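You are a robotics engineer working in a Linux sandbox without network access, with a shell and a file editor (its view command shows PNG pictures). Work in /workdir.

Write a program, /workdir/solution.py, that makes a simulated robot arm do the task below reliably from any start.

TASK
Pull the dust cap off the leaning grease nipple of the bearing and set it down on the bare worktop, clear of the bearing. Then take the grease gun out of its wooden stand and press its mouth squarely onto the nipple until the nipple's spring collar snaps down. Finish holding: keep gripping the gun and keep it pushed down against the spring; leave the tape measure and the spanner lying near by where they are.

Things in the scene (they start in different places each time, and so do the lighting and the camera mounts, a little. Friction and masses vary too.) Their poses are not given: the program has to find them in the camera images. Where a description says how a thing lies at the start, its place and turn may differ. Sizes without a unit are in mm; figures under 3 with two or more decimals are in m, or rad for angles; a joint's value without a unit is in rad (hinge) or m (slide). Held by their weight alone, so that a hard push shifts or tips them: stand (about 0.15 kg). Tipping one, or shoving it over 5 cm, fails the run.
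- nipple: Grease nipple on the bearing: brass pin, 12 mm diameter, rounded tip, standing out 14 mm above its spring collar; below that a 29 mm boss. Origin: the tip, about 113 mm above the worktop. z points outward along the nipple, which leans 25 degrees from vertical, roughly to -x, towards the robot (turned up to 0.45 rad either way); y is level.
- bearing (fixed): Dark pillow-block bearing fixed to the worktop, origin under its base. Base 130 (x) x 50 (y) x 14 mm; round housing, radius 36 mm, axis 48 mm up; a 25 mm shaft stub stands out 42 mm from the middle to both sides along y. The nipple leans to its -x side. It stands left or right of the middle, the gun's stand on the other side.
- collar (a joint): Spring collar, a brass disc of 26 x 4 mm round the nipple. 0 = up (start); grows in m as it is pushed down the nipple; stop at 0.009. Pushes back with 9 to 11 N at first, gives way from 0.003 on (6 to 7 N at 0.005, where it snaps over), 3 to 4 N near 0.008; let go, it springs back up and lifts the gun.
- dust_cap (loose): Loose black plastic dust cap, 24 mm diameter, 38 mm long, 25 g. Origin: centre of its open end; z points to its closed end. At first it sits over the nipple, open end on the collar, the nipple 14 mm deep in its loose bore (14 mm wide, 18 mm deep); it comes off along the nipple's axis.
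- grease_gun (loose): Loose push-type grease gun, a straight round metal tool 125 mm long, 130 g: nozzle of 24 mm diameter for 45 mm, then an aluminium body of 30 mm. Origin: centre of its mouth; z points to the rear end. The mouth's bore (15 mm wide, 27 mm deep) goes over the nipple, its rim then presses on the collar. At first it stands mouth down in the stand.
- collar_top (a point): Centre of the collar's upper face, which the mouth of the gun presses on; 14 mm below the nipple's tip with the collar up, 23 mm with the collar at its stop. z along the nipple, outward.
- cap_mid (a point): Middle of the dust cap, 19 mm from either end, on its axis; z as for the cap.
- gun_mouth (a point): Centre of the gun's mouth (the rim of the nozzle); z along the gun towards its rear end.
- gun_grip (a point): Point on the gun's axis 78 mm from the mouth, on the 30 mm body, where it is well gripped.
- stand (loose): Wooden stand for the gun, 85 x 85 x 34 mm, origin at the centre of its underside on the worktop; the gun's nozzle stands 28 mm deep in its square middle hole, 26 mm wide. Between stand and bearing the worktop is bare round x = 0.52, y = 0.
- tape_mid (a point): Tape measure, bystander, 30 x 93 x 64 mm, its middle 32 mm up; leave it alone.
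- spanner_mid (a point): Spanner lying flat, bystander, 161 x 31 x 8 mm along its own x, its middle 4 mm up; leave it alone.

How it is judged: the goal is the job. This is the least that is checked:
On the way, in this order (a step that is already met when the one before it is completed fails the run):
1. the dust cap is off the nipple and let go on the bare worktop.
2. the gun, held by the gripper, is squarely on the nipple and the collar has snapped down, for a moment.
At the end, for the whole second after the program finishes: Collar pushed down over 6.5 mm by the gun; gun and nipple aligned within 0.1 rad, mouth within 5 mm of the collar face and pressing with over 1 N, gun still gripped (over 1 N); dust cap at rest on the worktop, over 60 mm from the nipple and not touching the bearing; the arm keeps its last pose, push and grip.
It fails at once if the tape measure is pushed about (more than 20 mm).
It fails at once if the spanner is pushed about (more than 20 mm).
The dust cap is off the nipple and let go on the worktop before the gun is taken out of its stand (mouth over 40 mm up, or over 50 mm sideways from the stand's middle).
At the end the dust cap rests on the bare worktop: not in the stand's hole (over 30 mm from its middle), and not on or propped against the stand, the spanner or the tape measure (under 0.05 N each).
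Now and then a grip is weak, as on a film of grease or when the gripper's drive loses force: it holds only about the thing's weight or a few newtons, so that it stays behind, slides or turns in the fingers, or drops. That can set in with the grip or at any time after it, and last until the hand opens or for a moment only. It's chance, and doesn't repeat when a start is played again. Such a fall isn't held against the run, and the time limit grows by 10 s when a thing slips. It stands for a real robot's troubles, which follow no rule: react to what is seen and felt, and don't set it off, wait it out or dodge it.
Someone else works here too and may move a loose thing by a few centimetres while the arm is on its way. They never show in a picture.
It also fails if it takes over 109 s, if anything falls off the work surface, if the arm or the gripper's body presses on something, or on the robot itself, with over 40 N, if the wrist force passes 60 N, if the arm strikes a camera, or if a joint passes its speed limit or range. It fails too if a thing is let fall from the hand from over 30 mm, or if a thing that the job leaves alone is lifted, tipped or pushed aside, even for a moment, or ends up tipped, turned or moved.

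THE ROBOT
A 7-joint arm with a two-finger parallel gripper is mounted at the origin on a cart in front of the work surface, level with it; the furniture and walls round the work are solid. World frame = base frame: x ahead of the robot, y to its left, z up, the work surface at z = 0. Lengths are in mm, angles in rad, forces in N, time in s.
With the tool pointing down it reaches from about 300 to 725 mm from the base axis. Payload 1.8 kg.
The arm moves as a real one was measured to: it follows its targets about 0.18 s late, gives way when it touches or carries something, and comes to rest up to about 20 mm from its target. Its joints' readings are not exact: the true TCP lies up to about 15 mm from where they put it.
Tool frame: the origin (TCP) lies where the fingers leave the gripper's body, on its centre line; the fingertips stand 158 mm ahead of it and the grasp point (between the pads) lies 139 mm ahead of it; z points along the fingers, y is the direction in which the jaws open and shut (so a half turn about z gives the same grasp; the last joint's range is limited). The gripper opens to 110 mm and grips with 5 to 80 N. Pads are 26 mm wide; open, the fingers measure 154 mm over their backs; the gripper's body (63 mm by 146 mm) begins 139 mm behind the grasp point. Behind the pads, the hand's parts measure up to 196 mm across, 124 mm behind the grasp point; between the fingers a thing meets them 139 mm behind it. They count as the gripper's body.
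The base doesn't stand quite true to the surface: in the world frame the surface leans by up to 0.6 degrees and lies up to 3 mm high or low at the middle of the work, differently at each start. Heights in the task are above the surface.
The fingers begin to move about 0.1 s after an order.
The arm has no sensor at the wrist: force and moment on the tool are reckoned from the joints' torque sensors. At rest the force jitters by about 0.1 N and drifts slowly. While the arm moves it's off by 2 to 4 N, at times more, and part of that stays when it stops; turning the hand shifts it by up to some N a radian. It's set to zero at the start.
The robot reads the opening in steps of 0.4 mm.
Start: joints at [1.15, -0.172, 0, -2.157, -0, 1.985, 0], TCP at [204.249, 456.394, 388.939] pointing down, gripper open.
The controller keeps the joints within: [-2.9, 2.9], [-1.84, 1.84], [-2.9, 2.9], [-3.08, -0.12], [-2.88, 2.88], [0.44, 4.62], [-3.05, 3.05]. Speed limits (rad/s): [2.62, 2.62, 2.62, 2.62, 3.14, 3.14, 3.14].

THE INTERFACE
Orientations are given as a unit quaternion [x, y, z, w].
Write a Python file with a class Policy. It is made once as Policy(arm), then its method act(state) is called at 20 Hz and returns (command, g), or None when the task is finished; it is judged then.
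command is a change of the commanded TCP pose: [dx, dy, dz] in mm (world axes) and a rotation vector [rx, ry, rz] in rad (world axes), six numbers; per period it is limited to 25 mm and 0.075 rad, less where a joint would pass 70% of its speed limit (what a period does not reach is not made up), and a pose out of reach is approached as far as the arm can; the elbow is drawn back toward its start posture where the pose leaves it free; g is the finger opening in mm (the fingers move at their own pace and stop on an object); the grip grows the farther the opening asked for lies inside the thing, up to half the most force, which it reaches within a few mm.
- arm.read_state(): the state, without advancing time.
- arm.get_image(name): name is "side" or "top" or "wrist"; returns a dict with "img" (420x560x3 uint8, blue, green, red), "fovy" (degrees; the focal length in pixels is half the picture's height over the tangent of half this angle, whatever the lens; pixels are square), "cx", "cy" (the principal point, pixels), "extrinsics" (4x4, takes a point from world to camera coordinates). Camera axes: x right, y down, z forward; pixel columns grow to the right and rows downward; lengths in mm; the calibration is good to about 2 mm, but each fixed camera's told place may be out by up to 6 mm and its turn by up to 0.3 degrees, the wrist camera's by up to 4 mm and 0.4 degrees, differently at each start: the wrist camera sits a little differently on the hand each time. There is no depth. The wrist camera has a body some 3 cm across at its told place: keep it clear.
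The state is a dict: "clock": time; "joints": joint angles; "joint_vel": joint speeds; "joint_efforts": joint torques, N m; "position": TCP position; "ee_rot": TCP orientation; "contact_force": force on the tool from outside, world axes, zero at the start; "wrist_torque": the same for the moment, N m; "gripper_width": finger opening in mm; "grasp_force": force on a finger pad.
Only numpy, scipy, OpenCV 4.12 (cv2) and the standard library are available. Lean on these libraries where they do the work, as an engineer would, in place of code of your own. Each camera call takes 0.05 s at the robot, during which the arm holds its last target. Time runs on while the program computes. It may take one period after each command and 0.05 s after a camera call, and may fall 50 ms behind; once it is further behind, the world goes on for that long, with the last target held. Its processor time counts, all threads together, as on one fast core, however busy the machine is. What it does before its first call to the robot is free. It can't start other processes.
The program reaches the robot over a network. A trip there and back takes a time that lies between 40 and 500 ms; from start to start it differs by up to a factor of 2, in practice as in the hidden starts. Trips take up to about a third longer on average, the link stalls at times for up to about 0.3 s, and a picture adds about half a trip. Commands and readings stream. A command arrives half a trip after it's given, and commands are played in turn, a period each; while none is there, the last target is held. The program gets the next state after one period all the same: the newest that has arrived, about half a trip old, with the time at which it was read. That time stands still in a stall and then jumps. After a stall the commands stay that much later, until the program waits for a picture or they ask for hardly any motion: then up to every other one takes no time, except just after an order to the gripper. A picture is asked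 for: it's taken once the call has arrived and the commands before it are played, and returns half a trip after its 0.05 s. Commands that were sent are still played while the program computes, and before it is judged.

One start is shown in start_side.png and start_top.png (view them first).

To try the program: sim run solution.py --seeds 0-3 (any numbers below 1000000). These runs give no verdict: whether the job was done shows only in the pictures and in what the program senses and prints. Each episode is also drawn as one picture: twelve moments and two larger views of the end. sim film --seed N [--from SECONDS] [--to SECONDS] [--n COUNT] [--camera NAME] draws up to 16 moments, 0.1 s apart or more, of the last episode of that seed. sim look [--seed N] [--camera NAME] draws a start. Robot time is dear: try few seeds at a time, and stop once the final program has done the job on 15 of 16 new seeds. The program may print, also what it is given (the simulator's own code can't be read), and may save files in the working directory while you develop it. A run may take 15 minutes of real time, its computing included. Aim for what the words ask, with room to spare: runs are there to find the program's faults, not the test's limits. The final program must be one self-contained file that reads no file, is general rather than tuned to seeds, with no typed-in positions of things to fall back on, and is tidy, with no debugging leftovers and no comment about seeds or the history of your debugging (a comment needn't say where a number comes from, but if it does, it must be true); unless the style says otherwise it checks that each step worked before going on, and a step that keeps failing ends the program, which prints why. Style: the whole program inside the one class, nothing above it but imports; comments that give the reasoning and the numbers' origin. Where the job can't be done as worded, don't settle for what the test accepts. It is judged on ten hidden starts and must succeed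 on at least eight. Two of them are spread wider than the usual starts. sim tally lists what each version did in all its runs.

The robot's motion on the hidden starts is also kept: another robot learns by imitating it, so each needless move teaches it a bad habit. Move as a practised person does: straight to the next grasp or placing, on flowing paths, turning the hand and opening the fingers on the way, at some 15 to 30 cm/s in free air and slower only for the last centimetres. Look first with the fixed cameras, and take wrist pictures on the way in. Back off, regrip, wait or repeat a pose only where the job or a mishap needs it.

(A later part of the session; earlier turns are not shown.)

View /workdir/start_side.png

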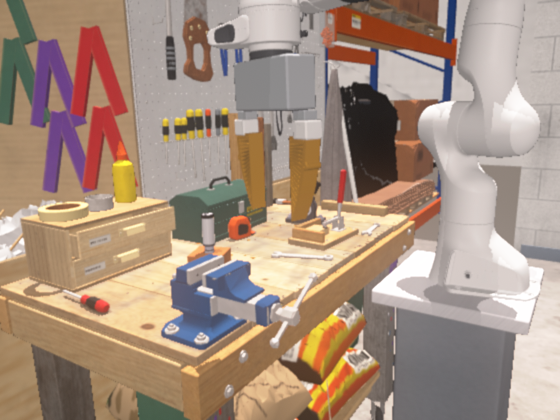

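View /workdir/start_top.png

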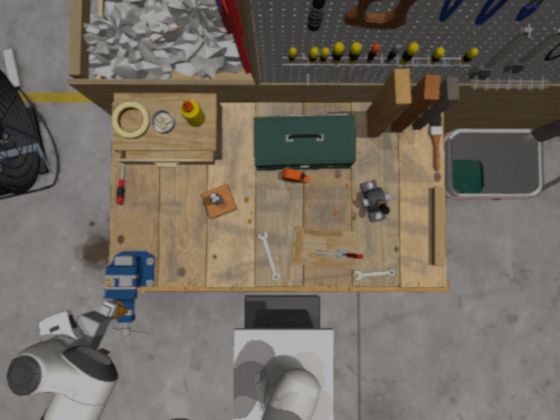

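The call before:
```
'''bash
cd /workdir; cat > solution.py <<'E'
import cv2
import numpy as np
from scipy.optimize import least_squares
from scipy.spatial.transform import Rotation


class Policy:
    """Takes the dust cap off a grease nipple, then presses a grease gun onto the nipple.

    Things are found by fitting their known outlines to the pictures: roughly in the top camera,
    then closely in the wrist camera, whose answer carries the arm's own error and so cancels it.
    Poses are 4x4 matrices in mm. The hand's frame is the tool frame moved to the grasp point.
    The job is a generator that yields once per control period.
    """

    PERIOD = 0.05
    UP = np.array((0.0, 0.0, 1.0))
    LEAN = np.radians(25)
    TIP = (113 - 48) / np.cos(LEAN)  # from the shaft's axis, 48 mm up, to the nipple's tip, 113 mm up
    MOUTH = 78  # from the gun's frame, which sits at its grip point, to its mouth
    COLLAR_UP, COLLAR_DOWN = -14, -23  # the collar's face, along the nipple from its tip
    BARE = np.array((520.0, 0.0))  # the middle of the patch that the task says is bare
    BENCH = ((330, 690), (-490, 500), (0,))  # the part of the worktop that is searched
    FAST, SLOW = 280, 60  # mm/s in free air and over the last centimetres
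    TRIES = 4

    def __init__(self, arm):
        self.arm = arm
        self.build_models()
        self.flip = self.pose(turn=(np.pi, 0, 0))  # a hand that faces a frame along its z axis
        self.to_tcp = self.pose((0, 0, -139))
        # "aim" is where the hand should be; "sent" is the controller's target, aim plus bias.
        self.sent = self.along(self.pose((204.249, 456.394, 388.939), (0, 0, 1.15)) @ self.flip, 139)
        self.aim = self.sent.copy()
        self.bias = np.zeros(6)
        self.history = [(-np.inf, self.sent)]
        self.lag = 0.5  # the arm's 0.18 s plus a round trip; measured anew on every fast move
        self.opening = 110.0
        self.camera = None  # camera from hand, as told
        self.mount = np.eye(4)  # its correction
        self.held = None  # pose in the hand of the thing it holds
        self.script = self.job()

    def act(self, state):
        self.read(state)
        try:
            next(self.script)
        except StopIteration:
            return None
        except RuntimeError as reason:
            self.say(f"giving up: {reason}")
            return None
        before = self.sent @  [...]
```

View /workdir/m.png

```text
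seed 0: ran (24.47 s, 0.25 s of it while the program computed)
  peaks (forces smoothed over 0.04 s; joint_speed as a share of its limit): {'wrist_N': 18.96, 'joint_speed': 0.36}
  printed:
     23.0 s  collar down: mouth 25.7 mm down the nipple, 1.2 mm and 0.006 rad off its axis, push 16.6 N, grip 40 N, slip 0.5 mm
    /workdir/d/r_1799218200932.pkl
seed 0 drawn, picture: /workdir/pics/film_5_0.png
1 run
t | aim xyz | err(tool) | rot err mrad | bias(tool) | F(tool) | w sq
 2.08  466.7  197.8  254.5 |  -56.8 -104.8  -24.2 |     68   -143   -316 |    0.4    0.3   -4.7 |    2.1    1.8    0.1 |   60.1    0.0
 2.23  488.9  182.2  243.0 |  -54.0  -86.7  -36.1 |     60   -125   -275 |    0.5    0.4   -4.8 |    1.9    2.9   -0.4 |   60.1    0.0
 2.37  503.0  180.4  220.2 |  -37.5  -57.6  -54.2 |     43    -90   -192 |    0.5    0.4   -4.9 |    3.0    4.6    1.4 |   60.1    0.0
 2.52  511.2  181.7  202.7 |  -18.7  -26.4  -65.9 |     26    -47    -99 |    0.5    0.3   -4.9 |    4.9    5.2   -0.8 |   60.1    0.0
 2.67  513.3  182.1  198.0 |   -5.7   -3.7  -58.2 |     15    -12    -33 |    0.5    0.2   -4.9 |    5.0    4.9   -1.7 |   60.1    0.0
 3.22  514.5  182.0  196.1 |  -10.7   -0.1    2.5 |      9    -20     -7 |    2.9    0.0   -5.6 |    5.0    6.0    0.3 |   60.1    0.0
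 3.38  522.8  181.1  182.0 |  -10.8   -2.5  -14.3 |      7    -28     -6 |    5.3    0.0   -6.6 |    4.5    6.0   -0.7 |   60.1    0.0
 3.52  532.4  181.6  163.9 |  -10.3   -3.8  -35.2 |      6    -32     -5 |    6.5    0.0   -7.2 |    3.7    4.8   -1.2 |   60.1    0.0
 3.67  540.3  182.9  147.5 |   -7.0   -3.5  -53.9 |      6    -22     -3 |    7.0    0.0   -7.4 |    3.2    4.9   -1.2 |   60.1    0.0
 3.79  545.3  183.8  137.1 |   -1.1   -1.9  -60.7 |      6     -3     -1 |    6.6   -0.0   -7.3 |    4.3    5.5   -2.1 |   60.1    0.0
 3.98  548.1  184.3  131.3 |   -0.0    1.4  -45.9 |      4      9      1 |    6.4   -0.2   -7.2 |    4.6    4.9   -1.2 |   60.1    0.0
 4.13  548.4  184.4  130.6 |   -5.0    2.2  -24.8 |      2      3      2 |    6.9   -0.5   -7.2 |    5.1    6.2   -0.4 |   60.1    0.0
 4.28  548.4  184.4  130.6 |   -6.8    1.7  -11.0 |      0     -3      1 |    8.1   -0.7   -7.1 |    5.2    5.3    0.3 |   60.1    0.0
 4.40  548.4  184.4  130.6 |   -6.3    1.2   -4.3 |     -1     -6      1 |    9.4   -0.9   -7.1 |    2.7    5.4    0.7 |   60.1    0.0
 4.58  548.4  184.4  130.6 |   -4.1    0.8   -2.2 |     -2     -6      0 |   10.0   -1.0   -6.7 |    4.2    5.6   -0.7 |   60.1    0.0
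 4.72  548.4  184.4  130.6 |   -1.9    0.4   -2.9 |     -2     -3      0 |   10.0   -1.0   -6.5 |    3.6    4.9   -1.2 |   60.1    0.0
 4.87  548.4  184.4  130.6 |   -0.5    0.2   -3.4 |     -2     -1      0 |   10.0   -1.0   -6.5 |    3.3    5.5   -0.8 |   60.1    0.0
 5.03  548.4  184.4  130.6 |   -0.0    0.4   -3.5 |     -2      0      0 |   10.0   -1.0   -6.5 |    3.2    5.1   -0.5 |   57.1    0.0
 5.17  548.4  184.4  130.7 |   -0.0    0.5   -3.5 |     -2      0      0 |   10.0   -1.1   -6.1 |    3.0    5.2   -0.7 |   21.2   40.0
 5.32  547.3  184.2  132.9 |   -0.0    0.5   -1.0 |     -2      0     -0 |   10.0   -1.2   -5.1 |    3.1    5.3   -0.7 |   21.2   40.0
 5.47  543.3  183.5  141.3 |   -0.0    0.5    8.4 |     -3      0     -0 |   10.0   -1.3   -4.4 |    3.1    5.2   -0.8 |   21.2   40.0
 5.63  536.1  182.0  156.2 |    0.0    0.3   25.0 |     -3      1     -1 |   10.0   -1.4   -3.9 |    2.9    5.3   -1.1 |   21.2   40.0
 5.78  528.3  173.2  171.1 |    2.7   -7.3   42.3 |     -1     22     -9 |    9.9   -1.5   -4.1 |    2.9    5.3   -0.6 |   21.2   40.0
 5.93  524.4  145.9  172.4 |   13.8  -35.4   44.1 |      8    102    -34 |    9.3   -1.6   -4.8 |    3.5    5.8    0.5 |   21.2   40.0
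 6.07  523.4  108.2  159.4 |   23.8  -74.3   25.1 |     19    206    -60 |    8.4   -2.0   -5.8 |    2.9    3.4    1.6 |   21.2   40.0
 6.22  522.8   71.7  139.6 |   26.3 -104.6  -12.5 |     28    294    -84 |    7.0   -2.9   -7.3 |    4.7    4.9   -0.8 |   21.2   40.0
 6.37  522.2   40.8  115.2 |   16.1 -111.7  -49.8 |     27    323    -92 |    5.8   -3.2   -8.4 |    5.5    3.3   -2.7 |   21.2   40.0
 6.52  522.0   24.5   88.4 |    5.2  -90.0  -75.8 |     25    278    -76 |    5.2   -3.2   -8.8 |    5.2    4.4   -1.8 |   21.2   40.0
 6.67  521.9   21.7   63.8 |   -0.9  -52.5  -86.9 |     20    188    -43 |    5.2   -3.4   -8.6 |    4.2    4.0   -1.4 |   21.2   40.0
 6.83  521.9   21.7   47.0 |   -1.6  -20.0  -79.9 |     11    104    -11 |    5.3   -3.6   -8.4 |    6.0    6.2    0.9 |   21.2   40.0
 6.97  521.9   21.7   37.4 |   -0.2   -3.8  -63.9 |      3     57      5 |    5.3   -3.8   -8.3 |    5.6    6.8    0.2 |   21.2   40.0
 7.12  521.9   21.7   31.9 |   -3.1    1.7  -38.8 |     -4     16     11 |    5.5   -3.9   -8.3 |    5.3    4.7   -0.7 |   21.2   40.0
 7.28  521.9   21.7   30.6 |   -3.9   -0.4  -18.1 |     -8      4     11 |    5.9   -3.9   -8.3 |    6.7    5.7    1.8 |   21.2   40.0
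 7.42  521.9   21.7   30.6 |   -4.2   -2.0   -7.8 |     -9      0      9 |    6.1   -3.8   -8.3 |    5.6    6.1    2.1 |   21.2   40.0
 7.58  521.9   21.7   30.6 |   -3.7   -2.0   -3.5 |     -8     -1      9 |    6.1   -3.8   -8.3 |    6.9    5.0    1.2 |   21.2   40.0
 7.68  521.9   21.7   30.6 |   -2.7   -1.8   -3.7 |     -7      0      8 |    6.1   -3.8   -8.3 |    7.1    4.5    1.2 |   21.2   40.0
 7.88  521.9   21.7   30.6 |   -2.0   -1.5   -4.0 |     -5      1      9 |    6.1   -3.8   -8.3 |    7.3    4.4    1.5 |   21.2   40.0
 8.02  521.9   21.7   30.6 |   -2.1   -1.9   -3.9 |     -3      1      9 |    6.1   -3.8   -8.3 |    7.3    4.5    1.4 |   21.2   40.0
 8.18  521.9   21.7   28.1 |   -2.2   -2.4   -6.3 |     -2      0      9 |    6.1   -3.8   -8.3 |    7.4    4.5    1.2 |   21.2   40.0
 8.33  521.9   21.7   25.1 |   -2.2   -2.8   -9.2 |     -0      0      9 |    6.1   -3.8   -8.3 |    6.8    5.0    0.4 |   21.2   40.0
 8.48  521.9   21.7   22.1 |   -2.2   -3.0  -12.1 |      1      0      9 |    6.1   -3.8   -8.3 |    6.8    5.2    0.4 |   21.2   40.0
 8.62  521.9   21.7   21.1 |   -1.9   -3.2  -12.8 |      2      1     10 |    6.1   -3.8   -8.3 |    5.9    5.3   -1.6 |   21.2   40.0
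 8.78  521.9   21.7   21.2 |   -1.6   -3.2  -12.6 |      4      2     10 |    6.3   -3.4   -8.0 |    5.6    5.3   -3.6 |   21.2   40.0
 8.90  521.9   21.7   26.8 |   -0.7   -3.4   -6.9 |      4      4     10 |    6.5   -2.6   -6.8 |    5.0    5.2   -4.9 |   21.2   40.0
 9.05  521.9   21.7   46.8 |   -0.5   -3.6   15.9 |      5      4     10 |    6.5   -1.8   -4.8 |    4.5    6.3    0.8 |   54.4    0.0
 9.22  522.0   19.2   74.1 |   -1.7   -6.2   48.4 |      4      0      8 |    6.8   -1.3   -4.0 |    5.1    6.0   -0.0 |   76.7    0.0
 9.38  522.7    1.2   91.4 |   -0.6  -24.9   64.7 |      5      3     -6 |    6.8   -0.8   -3.9 |    5.7    5.1    1.0 |   79.8    0.0
 9.53  524.2  -35.3   95.8 |    2.5  -60.9   60.1 |      6     13    -34 |    6.1   -0.6   -3.9 |    6.6    5.9    2.5 |   80.1    0.0
 9.67  525.8  -75.9  100.4 |   -0.4  -99.3   46.0 |      7     13    -65 |    5.2   -0.8   -4.0 |    5.1    6.4    0.2 |   80.1    0.0
 9.82  527.3 -113.8  115.2 |   -4.3 -124.2   35.3 |     11     20    -83 |    4.3   -1.2   -4.3 |    6.7    3.0   -1.2 |   80.1    0.0
 9.97  528.7 -149.9  136.2 |   -9.5 -129.2   44.2 |     11     26    -90 |    3.8   -1.3   -4.5 |    5.2    5.4   -0.4 |   80.1    0.0
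10.12  530.2 -185.9  157.7 |  -15.2 -116.2   61.3 |      7     24    -86 |    3.4   -1.4   -4.6 |    7.8    3.0    0.8 |   80.1    0.0
10.28  531.6 -221.9  179.2 |  -21.1 -109.3   72.7 |      5     18    -84 |    3.3   -1.5   -4.7 |    7.3    7.2    1.8 |   80.1    0.0
10.40  533.1 -258.6  198.1 |  -25.9 -115.3   76.5 |      4     15    -89 |    3.1   -1.6   -4.9 |    7.2    3.6    1.1 |   80.1    0.0
10.57  534.6 -297.9  207.6 |  -29.1 -115.7   60.3 |      3     16    -90 |    2.9   -1.8   -5.1 |    8.2    5.1    0.3 |   80.1    0.0
10.73  536.3 -339.3  208.9 |  -35.8 -116.4   33.7 |      1     18    -92 |    2.8   -1.9   -5.1 |    6.3    4.7    0.7 |   80.1    0.0
10.83  537.7 -376.2  205.5 |  -45.2 -126.6   14.5 |     -2     20   -102 |    2.7   -1.9   -5.1 |    7.1    4.0   -0.8 |   80.1    0.0
11.03  538.5 -394.8  194.0 |  -39.1  -96.8  -17.0 |     -7     24    -80 |    2.8   -2.0   -5.0 |    7.6    5.2   -0.3 |   80.1    0.0
11.18  538.6 -397.6  185.1 |  -27.3  -61.7  -28.7 |     -7     23    -51 |    2.9   -2.0   -4.8 |    7.3    5.6   -0.2 |   80.1    0.0
11.30  538.6 -397.6  184.0 |  -16.3  -31.3  -26.1 |     -8     21    -27 |    3.1   -2.1   -4.7 |    6.8    5.9   -0.4 |   80.1    0.0
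11.89  537.3 -400.2  179.0 |    1.4   -4.9    0.5 |     -7     -2    -12 |    3.0   -1.6   -6.3 |    9.4    5.4    1.3 |   80.1    0.0
12.07  533.9 -407.5  161.5 |    3.6  -12.2  -18.7 |     -8      2    -18 |    2.3   -1.3   -7.1 |    9.3    5.6    1.9 |   80.1    0.0
12.22  533.1 -409.1  142.1 |    3.6  -13.3  -38.0 |     -7      2    -18 |    1.8   -1.2   -7.5 |    9.0    4.9    1.7 |   80.1    0.0
12.36  533.1 -409.1  122.6 |    2.4  -10.7  -55.7 |     -3      0    -13 |    1.7   -1.3   -7.6 |    7.4    4.5   -0.8 |   80.1    0.0
12.52  533.1 -409.1  104.8 |   -1.0   -4.8  -65.0 |      2     -9     -3 |    2.0   -1.4   -7.5 |    8.8    4.9   -0.0 |   80.1    0.0
12.68  533.1 -409.1   93.9 |   -1.1    0.1  -56.1 |      3    -13      4 |    2.2   -1.4   -7.5 |    7.7    6.8    0.2 |   80.1    0.0
12.80  533.1 -409.1   88.1 |   -0.6    0.3  -44.5 |      4    -14      4 |    2.2   -1.4   -7.5 |    9.2    4.3    1.2 |   80.1    0.0
12.98  533.1 -409.1   87.5 |    0.1   -1.5  -20.5 |      5    -15      2 |    2.2   -1.3   -7.5 |    8.8    6.3    1.1 |   80.1    0.0
13.12  533.1 -409.1   87.5 |    1.7   -2.9   -1.9 |     14     -8      3 |    2.2   -1.0   -7.5 |    7.7    5.6    0.1 |   80.1    0.0
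13.72  533.1 -409.1   87.5 |    1.9   -2.9   -1.9 |     14     -7      3 |    2.2   -1.0   -7.5 |    6.2    6.8    0.5 |   80.1    0.0
13.86  533.1 -409.1   87.5 |    1.9   -3.0   -1.9 |     14     -7      3 |    2.2   -1.0   -7.5 |    6.2    6.6    0.1 |   79.4    0.0
13.99  533.1 -409.1   87.5 |    2.2   -3.6   -1.8 |     16     -7      3 |    2.2   -1.0   -7.5 |    5.5    6.2   -0.1 |   37.8    0.0
14.18  533.1 -409.1   88.9 |    2.4   -3.0   -0.4 |     16     -5      2 |    1.4   -0.0   -7.0 |    5.2    5.7   -2.6 |   27.6   39.9
14.32  533.1 -409.1   97.3 |    2.4   -3.0    8.1 |     17     -5      0 |    0.9    0.6   -6.6 |    5.1    5.8   -2.6 |   27.6   39.9
14.47  533.1 -409.1  116.5 |    2.4   -2.9   27.2 |     17     -5     -2 |    0.6    1.0   -6.3 |    5.4    5.7   -2.2 |   27.6   39.9
14.62  533.1 -409.0  145.0 |    2.5   -2.7   55.5 |     15     -5     -6 |    0.2    1.4   -6.1 |    6.2    6.2    1.1 |   27.6   39.9
14.77  532.8 -405.0  173.3 |    4.3    2.1   81.4 |     10     -6     -6 |   -0.2    1.6   -6.1 |    6.7    4.8    3.1 |   27.6   39.9
14.90  531.3 -383.8  183.6 |   13.5   23.9   80.8 |     -1    -10      8 |   -0.6    1.5   -6.1 |    8.1    5.9    3.6 |   27.6   39.9
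15.07  528.5 -346.4  176.6 |   25.1   60.2   45.2 |    -11    -32     34 |   -0.8    1.4   -6.1 |    7.2    7.1    2.3 |   27.6   39.9
15.22  525.5 -305.8  166.7 |   38.0   95.4    3.1 |    -19    -48     62 |   -1.0    1.4   -6.2 |    7.3    7.5    1.1 |   27.6   39.9
15.37  522.5 -265.7  162.5 |   46.9  118.9  -16.4 |    -20    -64     80 |   -1.5    1.5   -6.4 |    7.4    8.8    1.2 |   27.6   39.9
15.51  519.6 -226.2  170.6 |   44.9  128.6   -4.6 |    -16    -85     89 |   -1.8    1.5   -6.6 |    7.1    7.7    1.5 |   27.6   39.9
15.65  516.7 -187.2  185.3 |   38.2  132.6   22.9 |    -20    -98     90 |   -2.0    1.4   -6.8 |    7.4    6.9    3.5 |   27.6   39.9
15.82  513.8 -148.2  200.5 |   24.9  124.1   48.3 |    -22   -109     80 |   -2.2    1.3   -7.2 |    4.4    7.4    3.0 |   27.6   39.9
15.95  510.9 -109.2  215.7 |   16.0  129.5   59.0 |    -21   -120     85 |   -2.2    1.3   -7.6 |    5.4    6.4    2.9 |   27.6   39.9
16.11  508.0  -70.2  230.9 |    8.6  127.0   56.5 |    -20   -121     84 |   -2.2    1.2   -7.9 |    5.0    7.0    1.5 |   27.6   39.9
16.27  505.1  -31.1  245.5 |    2.7  124.3   49.6 |    -20   -118     83 |   -2.2    1.2   -8.2 |    5.6    6.1    1.4 |   27.6   39.9
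16.40  502.1    8.9  255.2 |   -2.5  128.6   42.8 |    -22   -122     88 |   -2.1    1.1   -8.3 |    4.4    7.0    2.5 |   27.6   39.9
16.57  499.0   50.3  257.8 |   -5.1  125.2   27.4 |    -23   -122     87 |   -2.0    0.9   -8.4 |    4.6    5.7    2.1 |   27.6   39.9
16.73  495.9   92.1  257.8 |   -6.6  126.9   11.9 |    -26   -124     89 |   -1.8    0.8   -8.6 |    4.5    6.1    2.0 |   27.6   39.9
16.88  493.1  133.2  257.5 |   -8.2  132.2    0.3 |    -29   -125     94 |   -1.5    0.7   -8.7 |    6.1    8.3    0.3 |   27.6   39.9
17.01  493.2  163.8  252.4 |   -9.4  126.2  -10.0 |    -29   -118     90 |   -1.3    0.6   -8.7 |    4.5    8.1   -0.4 |   27.6   39.9
17.16  496.7  174.7  243.7 |   -8.6   92.8  -19.1 |    -25    -94     63 |   -1.3    0.6   -8.8 |    3.5    6.2    1.5 |   27.6   39.9
17.30  498.4  175.5  240.0 |   -7.4   53.0  -20.8 |    -19    -64     32 |   -1.2    0.6   -8.8 |    4.2    4.5    0.8 |   27.6   39.9
17.46  498.6  175.5  239.6 |   -9.0    0.9   -2.6 |     -8    -16     -6 |    0.0    0.5   -8.6 |    2.4    5.7   -0.0 |   27.6   39.9
18.03  503.0  175.7  232.7 |  -10.0    1.3   -9.5 |     -8    -10     -4 |    2.5    0.0   -8.3 |    5.0    4.4    0.0 |   27.6   39.9
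18.14  510.0  176.2  220.7 |  -11.6    0.2  -23.2 |     -9      1     -4 |    4.1   -0.3   -8.1 |    5.0    4.2   -0.0 |   27.6   39.9
18.33  514.3  176.8  212.2 |  -10.4   -0.1  -32.8 |    -10      7     -4 |    4.8   -0.5   -8.1 |    4.2    6.1    0.3 |   27.6   39.9
18.48  517.0  177.3  206.5 |   -8.7    1.4  -33.6 |    -12     11     -4 |    5.3   -0.8   -8.3 |    5.4    5.6   -1.2 |   27.6   39.9
18.59  517.4  177.4  205.6 |   -8.2    2.3   -0.6 |     -4     -4     -1 |    6.7   -1.3   -8.5 |    4.6    5.2   -0.4 |   27.6   39.9
19.25  518.7  178.4  202.9 |   -6.5    2.0   -3.5 |      2    -13     -2 |    8.6   -1.6   -8.4 |    5.0    5.2    0.9 |   27.6   39.9
19.40  519.1  178.6  202.2 |   -6.2    1.9   -4.6 |      3    -15     -2 |    9.6   -1.8   -8.2 |    3.7    5.6    1.3 |   27.6   39.9
19.54  519.1  178.6  202.2 |   -5.1    2.1   -4.8 |      0    -12     -2 |   10.2   -1.9   -8.1 |    5.2    4.9    1.1 |   27.6   39.9
19.68  519.1  178.6  202.2 |   -2.4    1.3   -4.1 |     -3     -2     -1 |   10.2   -2.0   -7.8 |    5.2    4.1   -1.0 |   27.6   39.9
19.85  519.1  178.6  202.2 |   -2.2    0.4   -2.1 |     -3     -1     -1 |   10.3   -2.0   -7.5 |    4.6    4.7   -0.4 |   27.6   39.9
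20.00  519.1  178.6  202.2 |   -2.6    0.6   -1.2 |     -2     -2     -1 |   10.9   -2.1   -7.3 |    4.9    4.3   -0.8 |   27.6   39.9
20.13  519.1  178.6  202.2 |   -2.5    0.8   -1.1 |     -1     -3     -1 |   11.5   -2.3   -7.2 |    5.0    3.9   -0.9 |   27.6   39.9
20.27  519.1  178.6  202.2 |   -2.3    0.9   -1.1 |     -1     -3     -0 |   11.8   -2.5   -7.0 |    4.8    4.1   -0.5 |   27.6   39.9
20.44  519.1  178.6  202.2 |   -1.8    0.8   -1.0 |     -1     -2     -0 |   12.0   -2.6   -6.9 |    5.1    4.8   -0.2 |   27.6   39.9
20.58  519.1  178.6  202.2 |   -1.4    0.6   -0.8 |     -1     -1     -0 |   12.2   -2.6   -6.7 |    5.5    4.7    0.1 |   27.6   39.9
20.74  520.0  178.8  200.2 |   -1.1    0.3   -2.9 |     -1     -1     -0 |   12.3   -2.7   -6.7 |    5.6    4.8    0.2 |   27.6   39.9
20.88  522.0  179.1  196.1 |   -0.9    0.2   -7.3 |     -1     -1     -0 |   12.4   -2.7   -6.7 |    5.3    4.8   -0.0 |   27.6   39.9
21.05  523.9  179.4  192.1 |   -0.7    0.2  -11.5 |     -1     -1     -0 |   12.5   -2.7   -6.7 |    4.8    4.8   -0.1 |   27.6   39.9
21.19  525.9  179.7  188.0 |   -0.3    0.3  -14.6 |     -1      1     -0 |   12.5   -2.8   -6.7 |    5.0    4.5   -1.0 |   27.6   39.9
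21.33  528.5  180.2  182.6 |   -0.3    0.4  -17.2 |     -1      2     -0 |   12.5   -2.9   -6.7 |    4.4    3.6   -1.5 |   27.6   39.9
21.47  531.4  180.6  176.5 |   -0.8    0.5  -19.6 |     -1      2     -0 |   12.5   -2.9   -6.7 |    3.8    3.6    0.2 |   27.6   39.9
21.64  534.3  181.1  170.5 |   -1.1    0.5  -20.6 |     -1      1      0 |   12.5   -2.9   -6.7 |    3.9    4.1    1.8 |   27.6   39.9
21.79  537.2  181.6  164.4 |   -1.0    0.5  -21.9 |     -1      1      0 |   12.5   -2.9   -6.7 |    5.2    3.2    0.4 |   27.6   39.9
21.90  539.6  182.0  159.5 |   -0.8    0.5  -23.1 |     -1      2      0 |   12.5   -2.9   -6.7 |    2.6    5.5  -10.3 |   27.6   39.9
22.09  539.8  182.0  159.0 |    0.5   -0.0  -23.2 |     -5      4     -0 |   12.5   -2.9   -6.7 |    1.0    4.5  -11.9 |   27.6   40.0
22.15  539.8  182.0  159.0 |    0.4   -0.2  -22.8 |     -6      5     -1 |   12.5   -2.9   -6.7 |    1.0    4.5  -11.8 |   27.6   40.0
22.38  539.8  182.0  159.0 |    0.1   -0.4  -15.0 |     -6      8     -1 |   12.5   -2.9   -6.7 |   -0.2    5.4  -25.5 |   27.6   40.0
22.55  539.8  182.0  159.0 |    1.4   -0.2  -14.9 |     -5     10      0 |   12.5   -2.9   -6.7 |   -2.1    5.0  -16.2 |   27.6   40.0
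[('top', 0.2), ('wrist', 0.6), ('wrist', 3.2), ('wrist', 11.8), ('wrist', 13.5), ('wrist', 17.9), ('wrist', 19.0), ('wrist', 23.0)]
2 3.2 ['g', 'g', 'g', 'y', 'd'] [557.1 186.8 112.7] -> [554.5 185.4 118. ] [  9.4 -26.    0.3] 0.9 [11.1  4.4 97.2]
3 11.8 ['o', 'g', 'g', 'd'] [ 533.4 -408.5   84. ] -> [ 533.1 -409.1   87.5] [ 0.7  0.1 -0.6] 1.0 [ 1.8  7.7 94.8]
4 13.5 ['o', 'g', 'g', 'd'] [ 533.8 -407.3   87.5] -> [ 533.8 -407.    87.8] [ 1.  -0.  -0.9] 0.91 [-0.8  0.9  1.6]
5 17.9 ['g', 'g', 'd'] [485.5 175.5 240.2] -> [486.7 175.7 235.8] [  9.9 -26.2  -0.5] 0.77 [-3.1 -0.1  6. ]
5 17.9 ['g', 'g', 'g', 'y'] [556.3 184.2 118. ] -> [555.8 183.9 118.1] [  9.5 -25.9   0.1] 0.95 [ 11.2   3.  141.9]
6 19.0 ['g', 'g', 'd'] [507.8 172.3 200. ] -> [507.3 172.4 199.6] [  9.6 -25.2  -0.3] 0.85 [-3.7 -0.3  6.2]
6 19.0 ['g', 'g', 'g', 'y'] [555.8 183.9 118.1] -> [555.  184.8 118.6] [  9.5 -26.   -0.1] 0.93 [  7.9  -4.8 100.2]
7 23.0 ['g', 'g', 'd'] [534.1 181.5 165.9] -> [533.8 181.4 166.3] [  9.5 -25.7  -0.3] 0.76 [-3.8 -0.2  5.7]
```

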